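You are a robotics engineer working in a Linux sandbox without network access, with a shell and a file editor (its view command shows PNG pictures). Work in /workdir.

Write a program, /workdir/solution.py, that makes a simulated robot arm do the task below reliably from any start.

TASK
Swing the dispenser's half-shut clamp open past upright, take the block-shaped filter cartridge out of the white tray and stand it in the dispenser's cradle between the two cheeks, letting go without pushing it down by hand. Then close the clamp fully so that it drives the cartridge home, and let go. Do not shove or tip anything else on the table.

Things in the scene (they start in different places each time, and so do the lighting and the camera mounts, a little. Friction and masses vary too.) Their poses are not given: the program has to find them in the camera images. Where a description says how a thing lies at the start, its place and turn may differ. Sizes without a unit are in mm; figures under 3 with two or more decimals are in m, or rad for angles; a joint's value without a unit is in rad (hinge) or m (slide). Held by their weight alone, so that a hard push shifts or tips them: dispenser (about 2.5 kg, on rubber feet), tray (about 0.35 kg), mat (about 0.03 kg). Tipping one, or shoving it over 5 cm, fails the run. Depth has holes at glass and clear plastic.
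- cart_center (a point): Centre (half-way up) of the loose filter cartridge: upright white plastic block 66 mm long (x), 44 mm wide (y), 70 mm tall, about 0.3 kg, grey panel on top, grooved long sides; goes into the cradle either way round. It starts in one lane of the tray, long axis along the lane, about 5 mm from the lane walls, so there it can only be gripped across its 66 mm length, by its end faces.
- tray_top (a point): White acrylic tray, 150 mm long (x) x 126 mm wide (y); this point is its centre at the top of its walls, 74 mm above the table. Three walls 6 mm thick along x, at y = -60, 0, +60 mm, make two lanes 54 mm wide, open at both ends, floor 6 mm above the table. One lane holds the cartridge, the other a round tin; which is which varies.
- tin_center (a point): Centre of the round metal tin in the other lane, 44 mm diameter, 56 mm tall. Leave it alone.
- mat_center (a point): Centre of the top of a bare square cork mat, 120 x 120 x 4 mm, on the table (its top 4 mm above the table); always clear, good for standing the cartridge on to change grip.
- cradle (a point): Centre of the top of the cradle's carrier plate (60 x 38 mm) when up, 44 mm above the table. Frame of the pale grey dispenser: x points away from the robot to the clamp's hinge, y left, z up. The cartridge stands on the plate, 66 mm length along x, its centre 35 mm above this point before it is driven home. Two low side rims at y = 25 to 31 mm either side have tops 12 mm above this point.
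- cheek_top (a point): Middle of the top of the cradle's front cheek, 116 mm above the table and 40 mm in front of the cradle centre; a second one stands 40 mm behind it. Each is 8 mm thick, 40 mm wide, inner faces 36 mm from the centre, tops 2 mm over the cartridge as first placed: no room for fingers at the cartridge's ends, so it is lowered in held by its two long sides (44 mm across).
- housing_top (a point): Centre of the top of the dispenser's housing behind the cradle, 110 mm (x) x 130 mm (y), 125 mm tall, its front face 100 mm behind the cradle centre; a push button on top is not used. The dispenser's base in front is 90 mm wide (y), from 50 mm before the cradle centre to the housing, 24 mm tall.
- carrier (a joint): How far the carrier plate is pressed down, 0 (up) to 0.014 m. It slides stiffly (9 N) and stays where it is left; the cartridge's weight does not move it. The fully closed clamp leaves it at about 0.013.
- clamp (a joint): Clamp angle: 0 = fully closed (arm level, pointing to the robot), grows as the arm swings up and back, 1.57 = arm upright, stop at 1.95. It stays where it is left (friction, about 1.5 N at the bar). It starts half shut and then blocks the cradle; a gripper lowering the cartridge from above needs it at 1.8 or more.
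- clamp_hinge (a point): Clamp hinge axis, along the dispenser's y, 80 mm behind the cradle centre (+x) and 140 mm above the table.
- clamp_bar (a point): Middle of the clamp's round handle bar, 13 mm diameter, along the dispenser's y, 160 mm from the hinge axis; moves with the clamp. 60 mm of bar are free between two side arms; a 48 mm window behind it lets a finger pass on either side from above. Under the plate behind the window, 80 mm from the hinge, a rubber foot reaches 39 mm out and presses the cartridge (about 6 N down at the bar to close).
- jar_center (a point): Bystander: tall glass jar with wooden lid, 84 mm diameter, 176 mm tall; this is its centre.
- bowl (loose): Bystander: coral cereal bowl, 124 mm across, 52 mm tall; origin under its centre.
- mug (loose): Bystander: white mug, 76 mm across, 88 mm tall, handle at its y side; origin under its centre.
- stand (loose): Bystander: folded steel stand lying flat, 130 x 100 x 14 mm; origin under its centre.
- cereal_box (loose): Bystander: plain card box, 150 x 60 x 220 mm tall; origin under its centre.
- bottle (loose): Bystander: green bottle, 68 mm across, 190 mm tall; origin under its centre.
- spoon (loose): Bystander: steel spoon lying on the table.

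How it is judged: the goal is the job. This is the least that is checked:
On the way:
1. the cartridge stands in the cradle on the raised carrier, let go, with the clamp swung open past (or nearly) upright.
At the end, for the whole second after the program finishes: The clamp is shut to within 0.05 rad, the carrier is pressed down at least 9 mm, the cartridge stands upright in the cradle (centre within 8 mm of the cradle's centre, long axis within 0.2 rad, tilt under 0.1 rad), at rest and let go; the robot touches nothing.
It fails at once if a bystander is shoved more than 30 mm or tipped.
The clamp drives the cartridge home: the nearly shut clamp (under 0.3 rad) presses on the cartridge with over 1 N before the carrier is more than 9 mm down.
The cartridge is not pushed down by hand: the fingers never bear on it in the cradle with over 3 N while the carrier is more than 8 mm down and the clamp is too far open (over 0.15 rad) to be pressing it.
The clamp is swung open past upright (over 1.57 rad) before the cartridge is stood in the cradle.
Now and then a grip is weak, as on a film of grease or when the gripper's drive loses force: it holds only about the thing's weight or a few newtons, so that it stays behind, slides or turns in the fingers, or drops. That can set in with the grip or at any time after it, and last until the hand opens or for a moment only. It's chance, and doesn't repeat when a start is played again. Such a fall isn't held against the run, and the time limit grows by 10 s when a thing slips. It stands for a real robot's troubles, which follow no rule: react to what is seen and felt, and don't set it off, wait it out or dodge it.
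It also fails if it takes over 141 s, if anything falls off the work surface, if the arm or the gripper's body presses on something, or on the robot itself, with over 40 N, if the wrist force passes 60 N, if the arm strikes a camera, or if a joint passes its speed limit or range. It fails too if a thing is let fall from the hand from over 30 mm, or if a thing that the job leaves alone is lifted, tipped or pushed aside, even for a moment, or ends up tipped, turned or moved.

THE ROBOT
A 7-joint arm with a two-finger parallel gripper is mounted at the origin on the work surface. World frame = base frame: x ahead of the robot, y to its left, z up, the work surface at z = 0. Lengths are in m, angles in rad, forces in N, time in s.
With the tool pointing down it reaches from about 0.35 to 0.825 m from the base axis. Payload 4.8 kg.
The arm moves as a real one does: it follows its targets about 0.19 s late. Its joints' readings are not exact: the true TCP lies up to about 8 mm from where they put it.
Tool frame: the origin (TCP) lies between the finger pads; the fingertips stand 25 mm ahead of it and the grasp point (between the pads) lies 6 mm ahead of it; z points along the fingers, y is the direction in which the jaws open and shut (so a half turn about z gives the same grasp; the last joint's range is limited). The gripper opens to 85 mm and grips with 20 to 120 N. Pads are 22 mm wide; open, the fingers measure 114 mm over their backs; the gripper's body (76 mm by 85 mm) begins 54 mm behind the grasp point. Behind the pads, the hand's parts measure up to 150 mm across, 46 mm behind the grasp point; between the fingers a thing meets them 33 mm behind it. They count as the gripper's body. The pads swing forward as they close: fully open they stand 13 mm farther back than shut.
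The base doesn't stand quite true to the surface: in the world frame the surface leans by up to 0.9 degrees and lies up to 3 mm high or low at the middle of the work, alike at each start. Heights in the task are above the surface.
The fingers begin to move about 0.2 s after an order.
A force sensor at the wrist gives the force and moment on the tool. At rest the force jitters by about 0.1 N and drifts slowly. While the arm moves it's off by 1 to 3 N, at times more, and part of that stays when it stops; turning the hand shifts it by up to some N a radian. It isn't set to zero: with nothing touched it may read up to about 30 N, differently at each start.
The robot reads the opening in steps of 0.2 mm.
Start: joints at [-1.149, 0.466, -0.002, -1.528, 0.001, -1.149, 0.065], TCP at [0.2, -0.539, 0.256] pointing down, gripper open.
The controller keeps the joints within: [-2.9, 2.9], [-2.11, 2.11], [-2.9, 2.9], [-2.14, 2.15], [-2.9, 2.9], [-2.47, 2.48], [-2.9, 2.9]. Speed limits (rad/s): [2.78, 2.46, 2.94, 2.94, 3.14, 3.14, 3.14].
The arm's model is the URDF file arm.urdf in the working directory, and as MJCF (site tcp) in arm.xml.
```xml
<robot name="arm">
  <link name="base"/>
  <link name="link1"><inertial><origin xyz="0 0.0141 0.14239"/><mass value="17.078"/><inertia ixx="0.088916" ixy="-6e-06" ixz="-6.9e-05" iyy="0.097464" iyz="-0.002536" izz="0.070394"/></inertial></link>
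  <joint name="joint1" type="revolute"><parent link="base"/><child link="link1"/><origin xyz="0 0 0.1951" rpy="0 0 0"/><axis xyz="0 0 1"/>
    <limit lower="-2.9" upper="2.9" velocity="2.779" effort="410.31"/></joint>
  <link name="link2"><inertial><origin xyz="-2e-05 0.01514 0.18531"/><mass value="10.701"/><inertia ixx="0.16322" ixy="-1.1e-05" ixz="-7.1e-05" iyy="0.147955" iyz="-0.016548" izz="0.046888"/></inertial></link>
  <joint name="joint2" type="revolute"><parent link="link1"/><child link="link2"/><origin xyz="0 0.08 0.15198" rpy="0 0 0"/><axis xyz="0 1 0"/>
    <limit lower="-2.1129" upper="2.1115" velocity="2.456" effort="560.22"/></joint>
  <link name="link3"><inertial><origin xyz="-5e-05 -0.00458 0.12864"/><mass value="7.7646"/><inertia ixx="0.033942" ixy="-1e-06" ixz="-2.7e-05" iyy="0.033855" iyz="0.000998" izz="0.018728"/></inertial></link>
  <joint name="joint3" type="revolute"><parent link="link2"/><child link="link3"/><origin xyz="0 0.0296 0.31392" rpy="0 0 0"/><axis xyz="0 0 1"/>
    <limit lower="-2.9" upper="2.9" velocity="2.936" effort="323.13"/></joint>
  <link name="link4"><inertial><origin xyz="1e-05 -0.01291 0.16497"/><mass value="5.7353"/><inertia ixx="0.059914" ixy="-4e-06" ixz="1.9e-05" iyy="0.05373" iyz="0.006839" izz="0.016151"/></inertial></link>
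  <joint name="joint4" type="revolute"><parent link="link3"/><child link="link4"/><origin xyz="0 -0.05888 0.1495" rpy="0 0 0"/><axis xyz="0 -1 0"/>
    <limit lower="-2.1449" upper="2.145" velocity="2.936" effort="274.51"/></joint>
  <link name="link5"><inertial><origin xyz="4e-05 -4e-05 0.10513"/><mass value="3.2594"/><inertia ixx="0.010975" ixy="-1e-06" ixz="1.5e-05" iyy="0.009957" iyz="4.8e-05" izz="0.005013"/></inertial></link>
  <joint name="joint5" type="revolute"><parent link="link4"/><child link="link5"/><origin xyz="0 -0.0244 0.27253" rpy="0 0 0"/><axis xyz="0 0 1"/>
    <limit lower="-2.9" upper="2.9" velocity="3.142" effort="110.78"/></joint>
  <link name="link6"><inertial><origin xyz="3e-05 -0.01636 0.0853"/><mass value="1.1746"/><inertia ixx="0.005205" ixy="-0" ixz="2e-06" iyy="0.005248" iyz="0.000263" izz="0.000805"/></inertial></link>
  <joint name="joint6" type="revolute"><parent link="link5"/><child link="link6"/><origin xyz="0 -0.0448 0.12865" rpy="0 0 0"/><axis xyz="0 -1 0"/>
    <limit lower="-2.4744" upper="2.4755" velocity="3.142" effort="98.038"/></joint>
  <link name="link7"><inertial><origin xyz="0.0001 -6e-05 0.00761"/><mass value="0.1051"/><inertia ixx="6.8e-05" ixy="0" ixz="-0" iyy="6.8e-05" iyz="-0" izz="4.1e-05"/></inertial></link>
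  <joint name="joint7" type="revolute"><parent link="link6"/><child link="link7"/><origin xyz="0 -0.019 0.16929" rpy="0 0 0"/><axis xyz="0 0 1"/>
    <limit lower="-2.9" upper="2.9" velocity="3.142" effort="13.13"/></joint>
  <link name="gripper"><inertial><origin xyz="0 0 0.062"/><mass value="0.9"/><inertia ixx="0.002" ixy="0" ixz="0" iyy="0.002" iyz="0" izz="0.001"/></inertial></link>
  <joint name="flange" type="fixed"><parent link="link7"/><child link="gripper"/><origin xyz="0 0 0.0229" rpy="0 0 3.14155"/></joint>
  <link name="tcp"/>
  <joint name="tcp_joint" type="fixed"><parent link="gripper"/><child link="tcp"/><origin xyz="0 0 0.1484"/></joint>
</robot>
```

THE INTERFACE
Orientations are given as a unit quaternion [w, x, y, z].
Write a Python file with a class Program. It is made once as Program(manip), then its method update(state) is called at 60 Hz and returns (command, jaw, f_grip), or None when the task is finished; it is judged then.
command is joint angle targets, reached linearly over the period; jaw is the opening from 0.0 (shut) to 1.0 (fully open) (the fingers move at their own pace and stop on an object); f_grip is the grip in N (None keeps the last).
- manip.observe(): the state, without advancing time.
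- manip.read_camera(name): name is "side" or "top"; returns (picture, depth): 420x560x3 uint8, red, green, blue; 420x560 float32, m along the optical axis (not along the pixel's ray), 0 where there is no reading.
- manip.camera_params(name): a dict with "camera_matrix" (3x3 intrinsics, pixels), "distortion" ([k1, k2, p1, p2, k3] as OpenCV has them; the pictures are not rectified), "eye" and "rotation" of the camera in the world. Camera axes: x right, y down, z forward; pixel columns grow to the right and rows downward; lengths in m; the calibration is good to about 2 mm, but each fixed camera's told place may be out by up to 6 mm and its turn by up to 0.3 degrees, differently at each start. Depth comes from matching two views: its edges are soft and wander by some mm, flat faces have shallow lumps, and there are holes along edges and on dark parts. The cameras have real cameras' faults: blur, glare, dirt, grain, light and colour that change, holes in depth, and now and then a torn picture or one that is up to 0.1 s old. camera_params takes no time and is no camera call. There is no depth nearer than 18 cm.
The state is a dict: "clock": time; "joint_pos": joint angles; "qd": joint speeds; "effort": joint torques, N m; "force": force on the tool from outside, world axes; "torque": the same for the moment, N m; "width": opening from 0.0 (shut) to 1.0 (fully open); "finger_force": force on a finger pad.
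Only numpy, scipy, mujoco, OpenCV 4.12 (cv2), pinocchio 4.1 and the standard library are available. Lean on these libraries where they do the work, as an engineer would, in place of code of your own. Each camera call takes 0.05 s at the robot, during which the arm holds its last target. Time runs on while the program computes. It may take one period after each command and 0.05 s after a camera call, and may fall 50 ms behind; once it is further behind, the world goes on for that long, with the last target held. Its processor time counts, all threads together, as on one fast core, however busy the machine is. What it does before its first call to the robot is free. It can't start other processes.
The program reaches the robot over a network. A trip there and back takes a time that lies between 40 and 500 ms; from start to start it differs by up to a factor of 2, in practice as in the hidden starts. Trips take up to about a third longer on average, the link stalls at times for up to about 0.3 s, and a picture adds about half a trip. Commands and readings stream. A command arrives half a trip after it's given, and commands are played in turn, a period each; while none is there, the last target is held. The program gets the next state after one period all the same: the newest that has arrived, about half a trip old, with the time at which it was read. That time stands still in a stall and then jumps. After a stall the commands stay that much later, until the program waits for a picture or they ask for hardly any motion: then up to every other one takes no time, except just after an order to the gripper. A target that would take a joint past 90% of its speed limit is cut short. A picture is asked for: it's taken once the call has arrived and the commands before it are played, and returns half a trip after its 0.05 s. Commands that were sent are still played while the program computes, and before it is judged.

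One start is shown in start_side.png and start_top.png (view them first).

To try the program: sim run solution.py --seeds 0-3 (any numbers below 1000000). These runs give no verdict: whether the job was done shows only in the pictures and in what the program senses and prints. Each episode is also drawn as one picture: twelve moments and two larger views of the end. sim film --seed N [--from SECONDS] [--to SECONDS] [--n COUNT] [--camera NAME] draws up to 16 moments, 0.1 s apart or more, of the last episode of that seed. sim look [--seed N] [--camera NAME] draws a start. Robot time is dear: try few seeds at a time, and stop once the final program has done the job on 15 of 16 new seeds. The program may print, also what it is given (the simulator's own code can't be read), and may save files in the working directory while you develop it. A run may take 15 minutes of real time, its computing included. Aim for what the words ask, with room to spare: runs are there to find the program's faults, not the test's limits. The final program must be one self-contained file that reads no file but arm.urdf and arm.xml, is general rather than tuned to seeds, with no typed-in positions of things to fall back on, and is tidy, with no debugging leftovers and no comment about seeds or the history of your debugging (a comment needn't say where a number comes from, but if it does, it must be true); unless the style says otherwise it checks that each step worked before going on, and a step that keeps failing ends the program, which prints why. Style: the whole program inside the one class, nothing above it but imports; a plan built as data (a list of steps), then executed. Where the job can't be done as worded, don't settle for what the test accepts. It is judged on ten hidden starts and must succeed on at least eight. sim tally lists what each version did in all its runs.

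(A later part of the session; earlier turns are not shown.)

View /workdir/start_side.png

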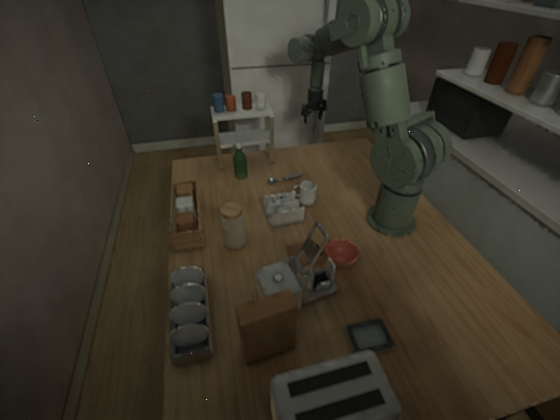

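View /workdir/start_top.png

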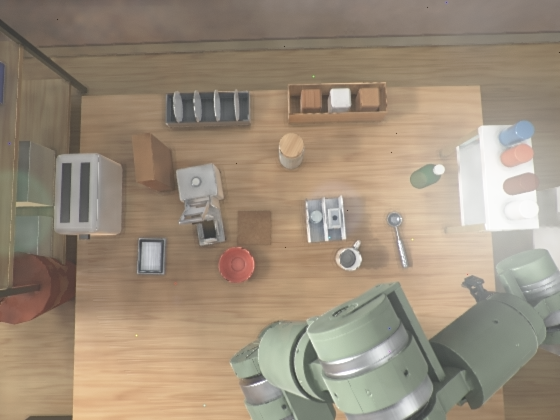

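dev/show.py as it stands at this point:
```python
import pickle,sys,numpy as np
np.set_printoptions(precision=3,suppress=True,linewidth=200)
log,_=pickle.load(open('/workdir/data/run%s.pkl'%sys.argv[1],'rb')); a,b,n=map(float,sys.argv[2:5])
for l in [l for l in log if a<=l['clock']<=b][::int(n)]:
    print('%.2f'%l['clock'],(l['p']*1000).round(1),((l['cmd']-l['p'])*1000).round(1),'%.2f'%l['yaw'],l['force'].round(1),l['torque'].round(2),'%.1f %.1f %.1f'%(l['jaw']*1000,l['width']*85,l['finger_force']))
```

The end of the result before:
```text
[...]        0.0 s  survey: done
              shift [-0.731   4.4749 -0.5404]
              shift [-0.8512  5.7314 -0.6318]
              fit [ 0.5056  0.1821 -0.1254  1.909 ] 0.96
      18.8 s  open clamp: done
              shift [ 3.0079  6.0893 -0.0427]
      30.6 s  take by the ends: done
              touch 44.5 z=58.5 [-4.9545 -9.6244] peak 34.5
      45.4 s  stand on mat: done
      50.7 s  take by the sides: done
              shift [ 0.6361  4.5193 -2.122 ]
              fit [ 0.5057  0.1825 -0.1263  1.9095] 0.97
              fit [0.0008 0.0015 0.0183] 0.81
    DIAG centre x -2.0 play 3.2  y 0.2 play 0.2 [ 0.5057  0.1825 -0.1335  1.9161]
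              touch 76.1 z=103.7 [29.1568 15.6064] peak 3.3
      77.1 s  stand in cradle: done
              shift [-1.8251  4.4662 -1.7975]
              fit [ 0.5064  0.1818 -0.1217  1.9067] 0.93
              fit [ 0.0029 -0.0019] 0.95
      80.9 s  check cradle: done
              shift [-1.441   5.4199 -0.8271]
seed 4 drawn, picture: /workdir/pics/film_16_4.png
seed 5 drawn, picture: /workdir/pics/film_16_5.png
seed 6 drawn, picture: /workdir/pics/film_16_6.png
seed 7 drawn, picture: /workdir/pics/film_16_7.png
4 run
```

```bash
cd /workdir; sim film --seed 7 --from 89 --to 93.2 --n 12 --camera side; python dev/show.py 352976 57.5 72 14 | cut -c1-120;  python dev/show.py 352976 80 96.5 12 | cut -c1-120; python dev/show.py 344201 58 63.5 10
```

```text
picture: /workdir/pics/part_0_7.png
57.50 [431.1 192.5 142.2] [-0.2  0.3 -8.3] -0.10 [  1.6 -13.   -4.2] [-0.89 -0.14  0.2 ] 0.0 43.6 30.4
57.73 [431.1 192.5 138.9] [-0.2  0.3 -8.3] -0.10 [  1.4 -13.   -4.2] [-0.88 -0.16  0.21] 0.0 43.6 30.4
57.97 [431.1 192.4 135.7] [-0.2  0.4 -8.3] -0.10 [  1.4 -13.1  -4.7] [-0.89 -0.15  0.21] 0.0 43.6 30.4
58.20 [431.2 192.4 132.4] [-0.2  0.4 -8.3] -0.10 [  1.4 -13.1  -4.4] [-0.88 -0.15  0.2 ] 0.0 43.6 30.4
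58.43 [431.2 192.3 129.1] [-0.3  0.5 -8.3] -0.10 [  1.3 -12.9  -4.4] [-0.88 -0.15  0.21] 0.0 43.6 30.4
58.67 [431.2 192.3 125.9] [-0.3  0.5 -8.3] -0.10 [  1.4 -13.3  -4.4] [-0.91 -0.14  0.22] 0.0 43.6 30.4
58.90 [431.2 192.3 122.6] [-0.3  0.5 -8.3] -0.10 [  1.6 -13.3  -4.2] [-0.89 -0.14  0.19] 0.0 43.6 30.4
59.13 [431.1 192.7 119.4] [-0.1  0.1 -6.5] -0.10 [  1.5 -13.1  -4.2] [-0.89 -0.14  0.2 ] 0.0 43.6 30.4
59.37 [431.1 192.7 116.1] [-0.2  0.1 -3.3] -0.10 [  1.3 -13.1  -4.7] [-0.9  -0.14  0.2 ] 0.0 43.6 30.4
59.60 [430.9 192.5 113.1] [ 0.   0.3 -1.2] -0.10 [  1.3 -12.8  -4.1] [-0.88 -0.15  0.22] 0.0 43.6 30.4
59.83 [431.2 192.6 112.7] [-0.2  0.2 -1.8] -0.10 [  1.3 -12.9  -4.1] [-0.88 -0.12  0.21] 0.0 43.6 30.4
60.07 [431.4 193.2 112.4] [-0.5 -0.4 -2.4] -0.10 [  1.4 -13.   -4.3] [-0.88 -0.15  0.19] 0.0 43.6 30.4
60.30 [430.4 192.6 110.6] [ 0.5  0.2 -1.5] -0.10 [  1.3 -13.2  -4. ] [-0.89 -0.1   0.24] 0.0 43.6 30.4
60.53 [430.8 192.8 109.9] [ 0.2 -0.  -1.7] -0.10 [  1.2 -13.   -4.3] [-0.88 -0.11  0.22] 0.0 43.6 30.4
60.77 [431.1 193.  109.2] [-0.2 -0.2 -2. ] -0.10 [  1.3 -13.2  -4.4] [-0.91 -0.13  0.22] 0.0 43.6 30.4
61.00 [431.  192.9 108.2] [-0.1 -0.1 -1.9] -0.10 [  1.2 -13.2  -4.4] [-0.88 -0.14  0.22] 0.0 43.6 30.4
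61.23 [430.7 192.7 107.1] [ 0.3  0.1 -1.7] -0.10 [  1.4 -13.2  -4.1] [-0.89 -0.13  0.21] 0.0 43.6 30.4
61.47 [431.  192.9 106.3] [-0.1 -0.  -1.9] -0.10 [  1.3 -13.   -4.3] [-0.89 -0.13  0.21] 0.0 43.6 30.4
61.70 [431.3 193.  105.5] [-0.4 -0.2 -1.5] -0.10 [  1.3 -13.1  -4.3] [-0.89 -0.13  0.2 ] 0.0 43.6 30.4
61.93 [430.5 192.6 104.2] [ 0.4  0.2 -0.2] -0.10 [  1.4 -13.1  -4.4] [-0.9  -0.14  0.21] 0.0 43.6 30.4
62.17 [430.6 192.6 103.8] [1.1 0.1 0.2] -0.10 [  1.4 -13.1  -4.5] [-0.89 -0.15  0.22] 0.0 43.6 30.4
62.40 [430.6 192.6 103.8] [1.8 0.  0.2] -0.10 [  1.4 -13.   -4.5] [-0.88 -0.13  0.22] 0.0 43.6 30.4
62.63 [430.6 192.6 103.7] [2.5 0.  0.3] -0.10 [  1.3 -13.1  -4.4] [-0.89 -0.14  0.21] 0.0 43.6 30.4
62.87 [430.2 192.4 102.8] [3.6 0.2 1.2] -0.10 [  1.5 -13.2  -4.3] [-0.89 -0.13  0.2 ] 0.0 43.6 30.4
63.10 [431.3 193.  103.1] [ 3.2 -0.5  0.9] -0.10 [  1.6 -13.4  -4.2] [-0.89 -0.13  0.23] 0.0 43.6 30.4
63.33 [433.3 192.9 103.5] [-2.4 -0.1  0.5] -0.10 [ -1.1 -16.1  -5. ] [-1.62  0.44  0.23] 0.0 43.6 30.4
63.57 [433.6 192.9 103.6] [-3.4 -0.   0.4] -0.10 [ -2.4 -14.9  -6.3] [-1.36  0.61  0.17] 0.0 43.6 30.2
63.80 [433.6 192.9 103.7] [-4.1  0.   0.3] -0.10 [ -1.9 -14.5  -5.1] [-1.28  0.55  0.21] 0.0 43.6 30.3
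64.03 [430.6 191.7 103.5] [-1.8  1.3  0.5] -0.10 [  1.1 -13.2  -4.7] [-0.91 -0.1   0.21] 0.0 43.6 30.4
64.27 [429.8 193.  104.4] [-1.6  0.1 -0.4] -0.10 [  1.4 -13.1  -4.5] [-0.89 -0.12  0.23] 0.0 43.6 30.4
64.50 [428.7 193.1 103.9] [-1.2  0.   0.1] -0.10 [  1.5 -12.8  -4.3] [-0.9  -0.14  0.21] 0.0 43.6 30.4
64.73 [427.9 193.2 103.8] [-1.2  0.   0.2] -0.10 [  1.3 -12.9  -4.3] [-0.87 -0.12  0.23] 0.0 43.6 30.4
64.97 [427.8 193.4 104.2] [ 2.  -0.5 -0.2] -0.10 [  7.2 -15.8  -7.5] [-1.46 -1.18  0.16] 0.0 43.6 30.2
65.20 [427.7 193.5 104.2] [ 2.1 -0.6 -0.2] -0.10 [ 10.7 -17.3  -7.4] [-1.72 -1.74  0.15] 0.0 43.6 30.1
65.43 [427.7 193.5 104.2] [ 2.1 -0.6 -0.2] -0.10 [ 10.7 -17.2  -7.3] [-1.72 -1.76  0.15] 0.0 43.6 30.1
65.67 [427.7 193.5 104.2] [ 2.1 -0.6 -0.2] -0.10 [ 10.7 -17.3  -7.4] [-1.72 -1.75  0.14] 0.0 43.6 30.1
65.90 [427.7 193.5 104.2] [ 2.1 -0.6 -0.2] -0.10 [ 10.7 -17.3  -7.5] [-1.74 -1.78  0.15] 0.0 43.6 30.1
66.12 [427.7 193.5 104.2] [ 2.1 -0.6 -0.2] -0.10 [ 10.7 -17.3  -7.4] [-1.73 -1.78  0.15] 0.0 43.6 30.1
66.37 [427.7 193.5 104.2] [ 2.1 -0.6 -0.2] -0.10 [ 10.7 -17.3  -7.4] [-1.73 -1.78  0.15] 0.0 43.6 30.1
66.60 [427.7 193.5 104.2] [ 2.1 -0.6 -0.2] -0.10 [ 10.7 -17.2  -7.3] [-1.73 -1.76  0.16] 0.0 43.6 30.1
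66.83 [427.7 193.5 104.2] [ 1.7 -4.1 -0.2] -0.10 [ 10.7 -17.3  -7.3] [-1.73 -1.77  0.15] 0.0 43.6 30.1
67.07 [427.7 193.5 104.2] [ 1.7 -4.8 -0.2] -0.10 [ 11.3 -16.7  -7.3] [-1.68 -1.87  0.02] 0.0 43.6 30.1
67.30 [428.1 192.2 104.2] [ 1.7  0.7 -0.2] -0.10 [  1.5 -13.2  -4.4] [-0.89 -0.13  0.22] 0.0 43.6 30.4
67.53 [429.  190.2 104.2] [ 0.8  3.  -0.2] -0.10 [  1.5 -12.9  -4.4] [-0.85 -0.13  0.2 ] 0.0 43.6 30.4
67.77 [428.4 189.8 104.2] [ 1.4  3.4 -0.2] -0.10 [  1.2 -13.1  -4.6] [-0.9  -0.12  0.23] 0.0 43.6 30.4
68.00 [429.8 192.3 104.3] [-0.   0.9 -0.3] -0.10 [  1.7 -13.2  -4.4] [-0.88 -0.15  0.23] 0.0 43.6 30.4
68.23 [429.4 193.  103.7] [0.4 0.2 0.3] -0.10 [  1.4 -13.1  -4.6] [-0.9  -0.12  0.21] 0.0 43.6 30.4
68.47 [429.5 193.3 103.8] [ 0.2 -0.1 -0.3] -0.10 [  1.3 -13.4  -4.4] [-0.93 -0.12  0.22] 0.0 43.6 30.4
68.69 [429.8 193.  103.9] [-0.   0.1 -1.3] -0.10 [  1.2 -13.2  -4.3] [-0.93 -0.13  0.23] 0.0 43.6 30.4
68.93 [429.8 193.  103.8] [ 0.   0.1 -2.2] -0.10 [  1.3 -13.3  -4.2] [-0.9  -0.13  0.23] 0.0 43.6 30.4
69.17 [429.2 192.8 102.6] [ 0.6  0.4 -1.8] -0.10 [  1.5 -13.1  -4.5] [-0.89 -0.13  0.21] 0.0 43.6 30.4
69.40 [430.  193.1 101.9] [-0.2  0.1 -1.5] -0.10 [  1.4 -13.1  -4.5] [-0.89 -0.14  0.22] 0.0 43.6 30.4
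69.63 [430.4 193.3 101.3] [-0.6 -0.1  2.1] -0.10 [ -0.3 -17.4  -2.1] [-1.8   0.21  0.17] 0.0 43.6 30.7
69.87 [430.6 193.4 100.9] [-0.8 -0.2  2.3] -0.10 [ -0.7 -20.   -0.5] [-2.32  0.27  0.12] 0.0 43.6 30.9
70.09 [430.6 193.4 100.9] [-0.8 -0.2  1.1] -0.10 [ -0.4 -20.1  -0.8] [-2.33  0.22  0.12] 0.0 43.6 30.8
70.33 [430.6 193.4 100.9] [-0.8 -0.2  1.1] -0.10 [ -0.4 -20.   -0.7] [-2.34  0.2   0.11] 0.0 43.6 30.8
70.57 [430.6 193.4 100.9] [-0.8 -0.2  1.1] -0.10 [ -0.4 -20.1  -0.7] [-2.35  0.2   0.12] 0.0 43.6 30.8
70.80 [430.6 193.4 100.9] [-0.8 -0.2  1.1] -0.10 [ -0.4 -20.   -0.9] [-2.37  0.2   0.11] 0.0 43.6 30.8
71.03 [430.6 193.4 100.9] [-0.8 -0.2  1.1] -0.10 [ -0.5 -20.   -0.8] [-2.34  0.21  0.12] 0.0 43.6 30.8
71.27 [430.6 193.4 100.9] [-0.8 -0.2  1.1] -0.10 [ -0.3 -20.1  -0.8] [-2.36  0.22  0.1 ] 0.0 43.6 30.8
71.50 [430.6 193.4 100.9] [-0.8 -0.2  1.1] -0.10 [ -0.4 -20.   -0.8] [-2.36  0.2   0.11] 0.0 43.6 30.8
71.73 [430.6 193.4 100.9] [-0.8 -0.2  1.1] -0.10 [ -0.5 -20.1  -0.8] [-2.35  0.21  0.1 ] 0.0 43.6 30.8
71.97 [430.6 193.4 100.9] [-0.8 -0.2  1.1] -0.10 [ -0.5 -20.   -0.7] [-2.35  0.21  0.12] 0.0 43.6 30.8
80.00 [561.6 180.7 356. ] [  0.2  -1.  -36.4] 1.47 [  2.7 -14.3  -1.9] [-0.84 -0.24  0.54] 42.0 42.0 0.0
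80.20 [561.7 180.2 343.1] [  0.3  -0.9 -34.2] 1.47 [  2.4 -14.3  -1.8] [-0.86 -0.25  0.55] 42.0 42.0 0.0
80.40 [561.7 179.3 324.1] [  0.3  -0.  -19.2] 1.47 [  3.2 -14.5  -2. ] [-0.87 -0.25  0.59] 42.0 42.0 0.0
80.60 [561.8 179.  310.9] [ 0.3  0.3 -6.3] 1.47 [  2.5 -14.8  -2.1] [-0.87 -0.23  0.57] 19.0 42.0 0.0
80.80 [562.  178.9 306.1] [ 0.   0.3 -1.4] 1.47 [  2.4 -14.3  -2.4] [-0.87 -0.24  0.58] 19.0 42.0 0.0
81.00 [562.3 179.  305.3] [-0.2  0.2 -0.7] 1.47 [  2.7 -14.4  -2.2] [-0.85 -0.23  0.56] 19.0 39.6 0.0
81.20 [562.1 179.3 304.9] [-0.1 -0.1 -0.2] 1.47 [  2.3 -14.4  -2.2] [-0.88 -0.19  0.56] 19.0 19.0 0.1
81.40 [562.  179.4 304.6] [-0.9 -0.1  0.3] 1.47 [  2.3 -14.4  -1.9] [-0.85 -0.22  0.54] 19.0 19.0 0.0
81.60 [562.  179.4 304.6] [-4.2  0.3  1.2] 1.47 [  2.4 -14.4  -1.8] [-0.85 -0.22  0.56] 19.0 19.0 0.0
81.80 [561.5 179.2 304.2] [-10.5   1.2   3.3] 1.47 [  2.7 -14.3  -1.9] [-0.86 -0.23  0.57] 19.0 19.0 0.0
82.00 [559.  178.2 301.8] [-18.7   3.3   7.6] 1.47 [  2.6 -14.5  -2.5] [-0.85 -0.22  0.56] 19.0 19.0 0.0
82.20 [553.8 177.7 304.5] [-28.4   5.4   6.4] 1.47 [  4.1 -15.1  -3.5] [-0.95 -0.48  0.58] 19.0 19.0 0.6
82.40 [543.9 180.5 309.4] [-36.9   4.6   1.4] 1.47 [  4.6 -16.7  -2.2] [-1.23 -0.56  0.56] 19.0 19.0 0.8
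82.60 [530.1 182.8 311. ] [-44.3   4.5  -3.1] 1.47 [  4.3 -14.9  -0.7] [-0.92 -0.61  0.54] 19.0 19.0 1.0
82.80 [512.5 184.7 310.9] [-49.1   5.   -9.2] 1.47 [  3.8 -14.4  -0.6] [-0.87 -0.57  0.55] 19.0 19.0 0.8
83.00 [492.1 186.8 309.2] [-50.7   5.2 -17.4] 1.47 [  3.6 -14.8  -1.1] [-0.88 -0.52  0.58] 19.0 19.0 0.7
83.20 [470.1 189.1 304.3] [-48.8   5.  -25.4] 1.47 [  4.4 -14.6  -0.4] [-0.89 -0.48  0.57] 19.0 19.0 0.6
83.40 [447.9 191.4 295.8] [-43.6   4.5 -31.7] 1.47 [  4.1 -14.5  -1.8] [-0.9  -0.44  0.57] 19.0 19.0 0.5
83.60 [427.2 193.5 283.9] [-36.2   3.8 -35. ] 1.47 [  3.2 -14.   -0.8] [-0.85 -0.4   0.56] 19.0 19.0 0.4
83.80 [409.3 195.3 269.7] [-27.8   3.1 -34.6] 1.47 [  3.5 -14.8  -1.2] [-0.88 -0.39  0.55] 19.0 19.0 0.4
84.00 [395.1 196.6 253.9] [-20.    2.4 -30.1] 1.47 [  3.4 -14.5  -1. ] [-0.86 -0.37  0.58] 19.0 19.0 0.4
84.20 [384.2 198.  239.3] [-12.9   1.4 -23.5] 1.47 [  3.6 -14.8  -1.9] [-0.88 -0.36  0.55] 19.0 19.0 0.3
84.40 [377.3 198.9 228.8] [ -7.9   0.7 -17.3] 1.47 [  3.2 -14.9  -1.6] [-0.88 -0.33  0.56] 19.0 19.0 0.3
84.60 [372.7 199.3 219.5] [-3.9  0.4 -9.3] 1.47 [  3.  -14.4  -1.6] [-0.85 -0.33  0.56] 19.0 19.0 0.3
84.80 [369.6 199.5 212.4] [-0.9  0.2 -2.3] 1.47 [  3.5 -14.6  -1.7] [-0.87 -0.38  0.56] 19.0 19.0 0.3
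85.00 [368.8 199.7 210.4] [-0.1 -0.  -0.3] 1.47 [  3.7 -14.8  -1.7] [-0.91 -0.4   0.56] 19.0 19.0 0.4
85.20 [368.7 199.8 210.1] [ 0.  -0.1 -0. ] 1.47 [  3.6 -14.9  -1.8] [-0.91 -0.39  0.56] 32.0 19.0 0.3
85.40 [368.7 199.8 210. ] [ 0.1 -0.1  0. ] 1.47 [  3.8 -14.8  -1.8] [-0.91 -0.39  0.55] 32.0 19.0 0.3
85.60 [368.7 199.8 210. ] [ 0.1 -0.1  0. ] 1.47 [  3.9 -14.8  -1.8] [-0.9  -0.41  0.56] 32.0 19.0 0.4
85.75 [368.6 199.8 210. ] [ 0.2 -0.1  3. ] 1.47 [  2.9 -14.6  -2.2] [-0.86 -0.26  0.57] 32.0 32.0 0.0
85.99 [368.6 199.8 210. ] [ 0.2 -0.1 31.1] 1.47 [  2.9 -14.6  -2.1] [-0.86 -0.26  0.58] 32.0 32.0 0.0
86.20 [368.6 199.8 210. ] [ 0.2 -0.1 59.2] 1.47 [  2.8 -14.5  -2.1] [-0.86 -0.27  0.58] 32.0 32.0 0.0
86.40 [362.2 195.9 217.8] [ 6.5  3.7 54.3] 1.46 [  4.8 -14.8  -4.8] [-0.91 -0.57  0.59] 0.0 32.0 1.1
86.60 [365.6 198.7 251.8] [ 3.9  0.9 20.2] 1.40 [  2.3 -14.2  -2.1] [-0.87 -0.27  0.57] 0.0 32.0 0.0
86.80 [367.6 200.2 270.1] [ 4.4 -0.9  2. ] 1.20 [  2.6 -14.5  -2.1] [-0.86 -0.25  0.56] 0.0 32.0 0.0
87.00 [367.7 200.3 271.7] [ 8.  -1.4  0.3] 0.88 [  2.8 -14.6  -2.4] [-0.88 -0.25  0.59] 0.0 6.4 0.0
87.20 [369.  201.1 272.2] [11.2 -2.7 -0.1] 0.51 [  2.6 -14.6  -2.3] [-0.86 -0.25  0.57] 0.0 0.0 0.0
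87.40 [371.9 201.3 272. ] [12.2 -3.2  0. ] 0.18 [  1.9 -13.7  -1.6] [-0.9  -0.19  0.59] 0.0 0.0 0.0
87.60 [376.1 200.8 271.9] [10.5 -3.   0.1] -0.03 [  1.3 -15.2  -2.3] [-0.9  -0.19  0.53] 0.0 0.0 0.0
87.80 [380.3 200.4 271.9] [ 7.2 -2.7  0.2] -0.10 [  1.6 -13.6  -1.8] [-0.9  -0.18  0.4 ] 0.0 0.0 0.0
88.00 [383.5 200.1 271.8] [ 4.1 -2.4 -0.2] -0.11 [  1.1 -14.   -2.3] [-0.88 -0.12  0.3 ] 0.0 0.0 0.0
88.20 [385.1 199.9 271.8] [ 2.5 -2.2 -4. ] -0.11 [  1.  -13.3  -2.9] [-0.9  -0.14  0.25] 0.0 0.0 0.0
88.40 [386.  199.3 271.8] [ 1.6 -1.6 -4.8] -0.11 [  1.4 -12.8  -2.2] [-0.88 -0.16  0.22] 0.0 0.0 0.0
88.60 [387.  198.  270.2] [ 0.6 -0.3 -3.2] -0.11 [  1.8 -13.4  -2.2] [-0.89 -0.14  0.19] 0.0 0.0 0.0
88.80 [389.3 198.8 268.7] [-1.7 -1.1 -1.7] -0.11 [  1.6 -12.8  -2.4] [-0.88 -0.15  0.19] 0.0 0.0 0.0
89.00 [388.8 198.5 267.9] [-1.3 -0.8 -0.9] -0.11 [  1.6 -13.2  -2.2] [-0.89 -0.14  0.21] 0.0 0.0 0.0
89.20 [387.7 197.8 266.9] [-0.1 -0.1  0.1] -0.11 [  1.6 -13.   -2.3] [-0.87 -0.14  0.2 ] 0.0 0.0 0.0
89.40 [387.6 197.8 266.8] [-0.9  0.  -0.8] -0.11 [  1.7 -13.   -2.2] [-0.89 -0.15  0.2 ] 0.0 0.0 0.0
89.60 [387.5 197.7 266.7] [-5.3  0.6 -6.4] -0.11 [  1.4 -12.9  -2.2] [-0.87 -0.13  0.2 ] 0.0 0.0 0.0
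89.80 [387.3 197.6 266. ] [-13.    1.5 -17.3] -0.11 [  1.7 -12.7  -2. ] [-0.87 -0.15  0.22] 0.0 0.0 0.0
90.00 [384.8 196.3 261.3] [-18.9   3.7 -28. ] -0.11 [  1.4 -13.   -2.3] [-0.88 -0.16  0.21] 0.0 0.0 0.0
90.20 [377.3 197.7 251.3] [-17.9   3.  -33.4] -0.11 [  1.7 -13.8  -1.6] [-0.99 -0.24  0.22] 0.0 0.0 0.3
90.40 [368.6 199.6 238.6] [-12.7   1.5 -31.8] -0.11 [  2.  -13.5  -2.3] [-0.96 -0.23  0.21] 0.0 0.0 0.3
90.60 [361.9 200.7 225.2] [ -7.2   0.5 -23.1] -0.11 [  1.9 -13.9  -1.6] [-1.02 -0.19  0.21] 0.0 0.0 0.4
90.80 [356.9 200.6 210.1] [-2.4  0.6 -8.4] -0.11 [  1.7 -12.1  -1.8] [-0.71 -0.15  0.21] 0.0 -0.0 0.4
91.00 [354.9 200.5 202.5] [-0.6  0.7 -1.7] -0.11 [  1.6 -12.1  -1.8] [-0.76 -0.16  0.2 ] 0.0 -0.0 0.4
91.20 [354.7 200.7 201.7] [-1.1  0.6 -3.9] -0.11 [  0.7 -13.5  -1.5] [-1.01 -0.02  0.2 ] 0.0 0.0 0.4
91.40 [354.9 200.9 201.3] [-2.2  0.5 -8.6] -0.11 [  1.  -13.6  -1.5] [-1.03 -0.05  0.21] 0.0 0.0 0.4
91.60 [354.6 201.2 199.8] [ -2.9   0.3 -13. ] -0.11 [  1.1 -13.9  -1.4] [-1.05 -0.08  0.21] 0.0 0.0 0.4
91.80 [353.6 201.2 194.8] [ -2.6   0.4 -13.4] -0.11 [  1.5 -13.3   2.6] [-0.91 -0.12  0.21] 0.0 0.0 2.4
92.00 [352.4 201.4 188.5] [ -1.8   0.2 -10.7] -0.11 [  5.3 -15.6   2.1] [-1.33 -0.85  0.21] 0.0 0.0 2.2
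92.20 [351.6 201.4 183. ] [-1.1  0.2 -6.6] -0.11 [  5.9 -14.5   1.9] [-1.19 -1.    0.22] 0.0 0.0 2.2
92.40 [350.7 201.6 178.7] [-0.3  0.  -2.4] -0.11 [  6.6 -15.4   2.3] [-1.33 -1.16  0.22] 0.0 0.0 2.4
92.60 [350.5 201.6 176.6] [-0.1  0.  -0.6] -0.11 [  6.5 -15.    2.5] [-1.25 -1.1   0.21] 0.0 0.0 2.5
92.80 [350.5 201.6 176.2] [-0.1  0.  -0.6] -0.11 [  6.  -15.2   2.7] [-1.3  -1.05  0.21] 0.0 0.0 2.4
93.00 [350.5 201.6 176.1] [-0.1  0.  -0.9] -0.11 [  5.6 -15.3   2.8] [-1.34 -0.96  0.22] 0.0 0.0 2.5
93.20 [350.5 201.6 175.9] [-0.1  0.  -1.1] -0.11 [  5.3 -15.3   2.6] [-1.35 -0.92  0.22] 0.0 0.0 2.4
93.40 [350.5 201.6 175.2] [-0.   0.  -0.9] -0.11 [  5.6 -15.1   3. ] [-1.26 -0.93  0.19] 0.0 0.0 2.6
93.60 [350.5 201.6 174.8] [-0.   0.  -0.9] -0.11 [  5.4 -14.9   3.1] [-1.24 -0.9   0.21] 0.0 0.0 2.6
93.80 [350.4 201.6 174.5] [ 0.   0.  -0.9] -0.11 [  5.5 -15.    3.1] [-1.25 -0.87  0.21] 0.0 0.0 2.6
94.00 [350.4 201.6 174. ] [ 0.   0.1 -0.9] -0.11 [  5.  -14.8   3.1] [-1.21 -0.82  0.2 ] 0.0 0.0 2.6
94.20 [350.4 201.6 173.6] [ 0.   0.1 -0.9] -0.11 [  4.9 -15.    3. ] [-1.19 -0.79  0.21] 0.0 0.0 2.6
94.40 [350.4 201.5 173.2] [ 0.1  0.1 -0.9] -0.11 [  4.9 -14.8   3.2] [-1.18 -0.74  0.21] 0.0 0.0 2.6
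94.60 [350.4 201.5 172.8] [ 0.1  0.1 -0.9] -0.11 [  4.6 -14.6   3.3] [-1.16 -0.72  0.22] 0.0 0.0 2.7
94.80 [350.4 201.5 172.4] [ 0.1  0.1 -0.9] -0.11 [  4.3 -14.6   3.4] [-1.15 -0.68  0.2 ] 0.0 0.0 2.7
95.00 [350.4 201.5 172. ] [ 0.1  0.1 -0.9] -0.11 [  4.2 -14.3   3.8] [-1.13 -0.63  0.22] 0.0 0.0 3.0
95.20 [350.4 201.6 171.8] [ 0.1  0.1 -1. ] -0.11 [  2.7 -14.7  10. ] [-1.21 -0.35  0.22] 0.0 0.0 6.0
95.40 [350.4 201.6 171.5] [0.  0.  2.2] -0.11 [  1.3 -15.   15.4] [-1.25 -0.07  0.22] 0.0 0.0 8.8
95.60 [350.4 201.6 171.3] [0.  0.  1.8] -0.11 [  0.1 -15.2  20.3] [-1.3   0.2   0.22] 0.0 0.0 11.3
95.80 [350.4 201.6 171.3] [0.  0.  0.9] -0.11 [  0.2 -15.2  20.4] [-1.29  0.18  0.22] 0.0 0.0 11.3
96.00 [350.4 201.6 171.3] [0.  0.  0.9] -0.11 [  0.1 -15.2  20.5] [-1.31  0.18  0.2 ] 0.0 0.0 11.3
96.20 [350.4 201.6 171.3] [0.  0.  3.3] -0.11 [  0.2 -15.1  20.3] [-1.3   0.19  0.24] 0.0 0.0 11.3
96.40 [350.4 201.6 171.3] [ 0.   0.  11.2] -0.11 [  0.1 -15.2  20.4] [-1.3   0.18  0.21] 0.0 0.0 11.3
58.01 [ 482.  -153.9  157.1] [ 0.  -0.  -7.4] -0.20 [-10.   -1.6  -6.7] [-0.02  0.27 -0.03] 0.0 43.6 26.0
58.17 [ 482.  -153.9  155. ] [-0.   0.  -7.6] -0.20 [-10.4  -1.7  -7. ] [-0.05  0.28 -0.02] 0.0 43.6 26.0
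58.34 [ 482.1 -153.9  152.6] [-0.   0.  -7.5] -0.20 [-10.2  -2.   -6.9] [-0.03  0.28 -0.03] 0.0 43.6 26.0
58.50 [ 482.  -153.9  150.3] [-0.   0.  -7.6] -0.20 [-10.1  -1.9  -6.8] [-0.04  0.27 -0.02] 0.0 43.6 26.0
58.67 [ 482.  -153.9  147.9] [-0.   0.  -7.5] -0.20 [-10.1  -1.5  -6.8] [-0.04  0.26 -0.03] 0.0 43.6 26.0
58.84 [ 482.1 -153.9  145.6] [-0.   0.  -7.5] -0.20 [-10.3  -1.5  -6.6] [-0.01  0.26 -0.02] 0.0 43.6 26.0
59.01 [ 482.1 -153.9  143.2] [-0.   0.  -7.5] -0.20 [-10.3  -1.8  -6.8] [-0.01  0.27 -0.04] 0.0 43.6 26.0
59.17 [ 482.1 -153.9  141. ] [-0.   0.  -7.6] -0.20 [-10.2  -1.6  -6.7] [-0.04  0.26 -0.03] 0.0 43.6 26.0
59.33 [ 482.1 -153.9  138.7] [-0.   0.  -7.6] -0.20 [-10.4  -1.6  -6.9] [-0.04  0.27 -0.03] 0.0 43.6 26.0
59.50 [ 482.1 -153.9  136.3] [-0.   0.  -7.6] -0.20 [-10.1  -1.4  -7. ] [-0.02  0.26 -0.03] 0.0 43.6 26.0
59.67 [ 482.1 -153.9  133.9] [-0.   0.  -7.5] -0.20 [-9.9 -1.5 -6.8] [-0.04  0.27 -0.01] 0.0 43.6 26.0
59.84 [ 482.1 -153.9  131.6] [-0.   0.  -7.5] -0.20 [-10.3  -1.8  -6.9] [-0.03  0.28 -0.03] 0.0 43.6 26.0
60.01 [ 482.1 -154.   129.2] [-0.   0.  -7.5] -0.20 [-10.2  -1.7  -6.9] [-0.04  0.25 -0.04] 0.0 43.6 26.0
60.17 [ 482.1 -154.   126.9] [-0.   0.  -7.5] -0.20 [-10.2  -1.5  -6.9] [-0.03  0.26 -0.04] 0.0 43.6 26.0
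60.34 [ 482.1 -154.   124.6] [-0.   0.  -7.5] -0.20 [-10.2  -1.5  -6.8] [-0.03  0.26 -0.05] 0.0 43.6 26.0
60.50 [ 482.1 -154.   122.3] [-0.   0.  -7.6] -0.20 [-10.5  -1.4  -6.7] [-0.03  0.28 -0.04] 0.0 43.6 26.0
60.67 [ 482.1 -154.   120. ] [-0.   0.  -7.1] -0.20 [-10.1  -1.5  -6.6] [-0.04  0.26 -0.04] 0.0 43.6 26.0
60.83 [ 482.1 -154.   117.7] [-0.   0.  -4.8] -0.20 [-10.2  -1.4  -6.9] [-0.03  0.27 -0.02] 0.0 43.6 26.0
61.00 [ 482.1 -154.   115.4] [-0.   0.  -2.7] -0.20 [-10.3  -1.9  -7.2] [-0.05  0.26 -0.05] 0.0 43.6 26.0
61.17 [ 481.9 -153.9  113.2] [ 0.1 -0.  -1.3] -0.20 [-10.1  -1.6  -7.2] [-0.04  0.25 -0.03] 0.0 43.6 26.0
61.33 [ 481.9 -153.9  112.7] [ 0.1 -0.  -1.4] -0.20 [-10.3  -1.6  -7.1] [-0.03  0.28 -0.03] 0.0 43.6 26.0
61.50 [ 482.1 -154.   112.7] [-0.1  0.  -2.1] -0.20 [-10.2  -1.8  -7. ] [-0.04  0.25 -0.05] 0.0 43.6 26.0
61.67 [ 482.3 -154.   112.7] [-0.3  0.1 -2.7] -0.20 [-13.2  -0.9  -5.4] [ 0.14  0.85 -0.08] 0.0 43.6 26.0
61.83 [ 482.1 -154.   111.6] [-0.1  0.   3. ] -0.20 [-10.2  -1.9  -7. ] [-0.03  0.29 -0.05] 0.0 43.6 26.0
62.01 [ 482.  -153.9  110.6] [ 0.1 -0.   3.7] -0.20 [-10.4  -1.5  -7. ] [-0.05  0.27 -0.04] 0.0 43.6 26.0
62.17 [ 482.  -154.   110.2] [-0.   0.   3.1] -0.20 [-10.5  -1.5  -7. ] [-0.03  0.3  -0.03] 0.0 43.6 26.0
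62.33 [ 481.1 -153.7  110.4] [ 0.9 -0.2  2.7] -0.20 [-10.3  -1.7  -7.1] [-0.03  0.29 -0.04] 0.0 43.6 26.0
62.50 [ 480.7 -153.6  112. ] [ 1.3 -0.3  1.1] -0.20 [-10.2  -1.9  -6.9] [-0.04  0.27 -0.02] 0.0 43.6 26.0
62.67 [ 481.2 -153.7  113.1] [ 0.9 -0.2  0. ] -0.20 [-10.2  -1.6  -6.9] [-0.04  0.27 -0.04] 0.0 43.6 26.0
62.84 [ 481.2 -153.7  113.1] [ 0.9 -0.2  0. ] -0.20 [-10.2  -1.7  -7. ] [-0.02  0.27 -0.04] 68.0 43.6 26.0
63.00 [ 481.2 -153.7  113.1] [ 0.9 -0.2  0. ] -0.20 [-10.2  -1.7  -7. ] [-0.03  0.27 -0.03] 68.0 43.6 26.0
63.17 [ 481.2 -153.7  113.1] [ 0.9 -0.2  0. ] -0.20 [-10.3  -1.8  -6.9] [-0.05  0.28 -0.04] 68.0 43.6 26.0
63.33 [ 481.2 -153.8  113.1] [ 0.8 -0.2  0. ] -0.20 [-10.2  -1.9  -3.6] [-0.04  0.26 -0.04] 68.0 57.9 0.0
```

View /workdir/pics/part_0_7.png

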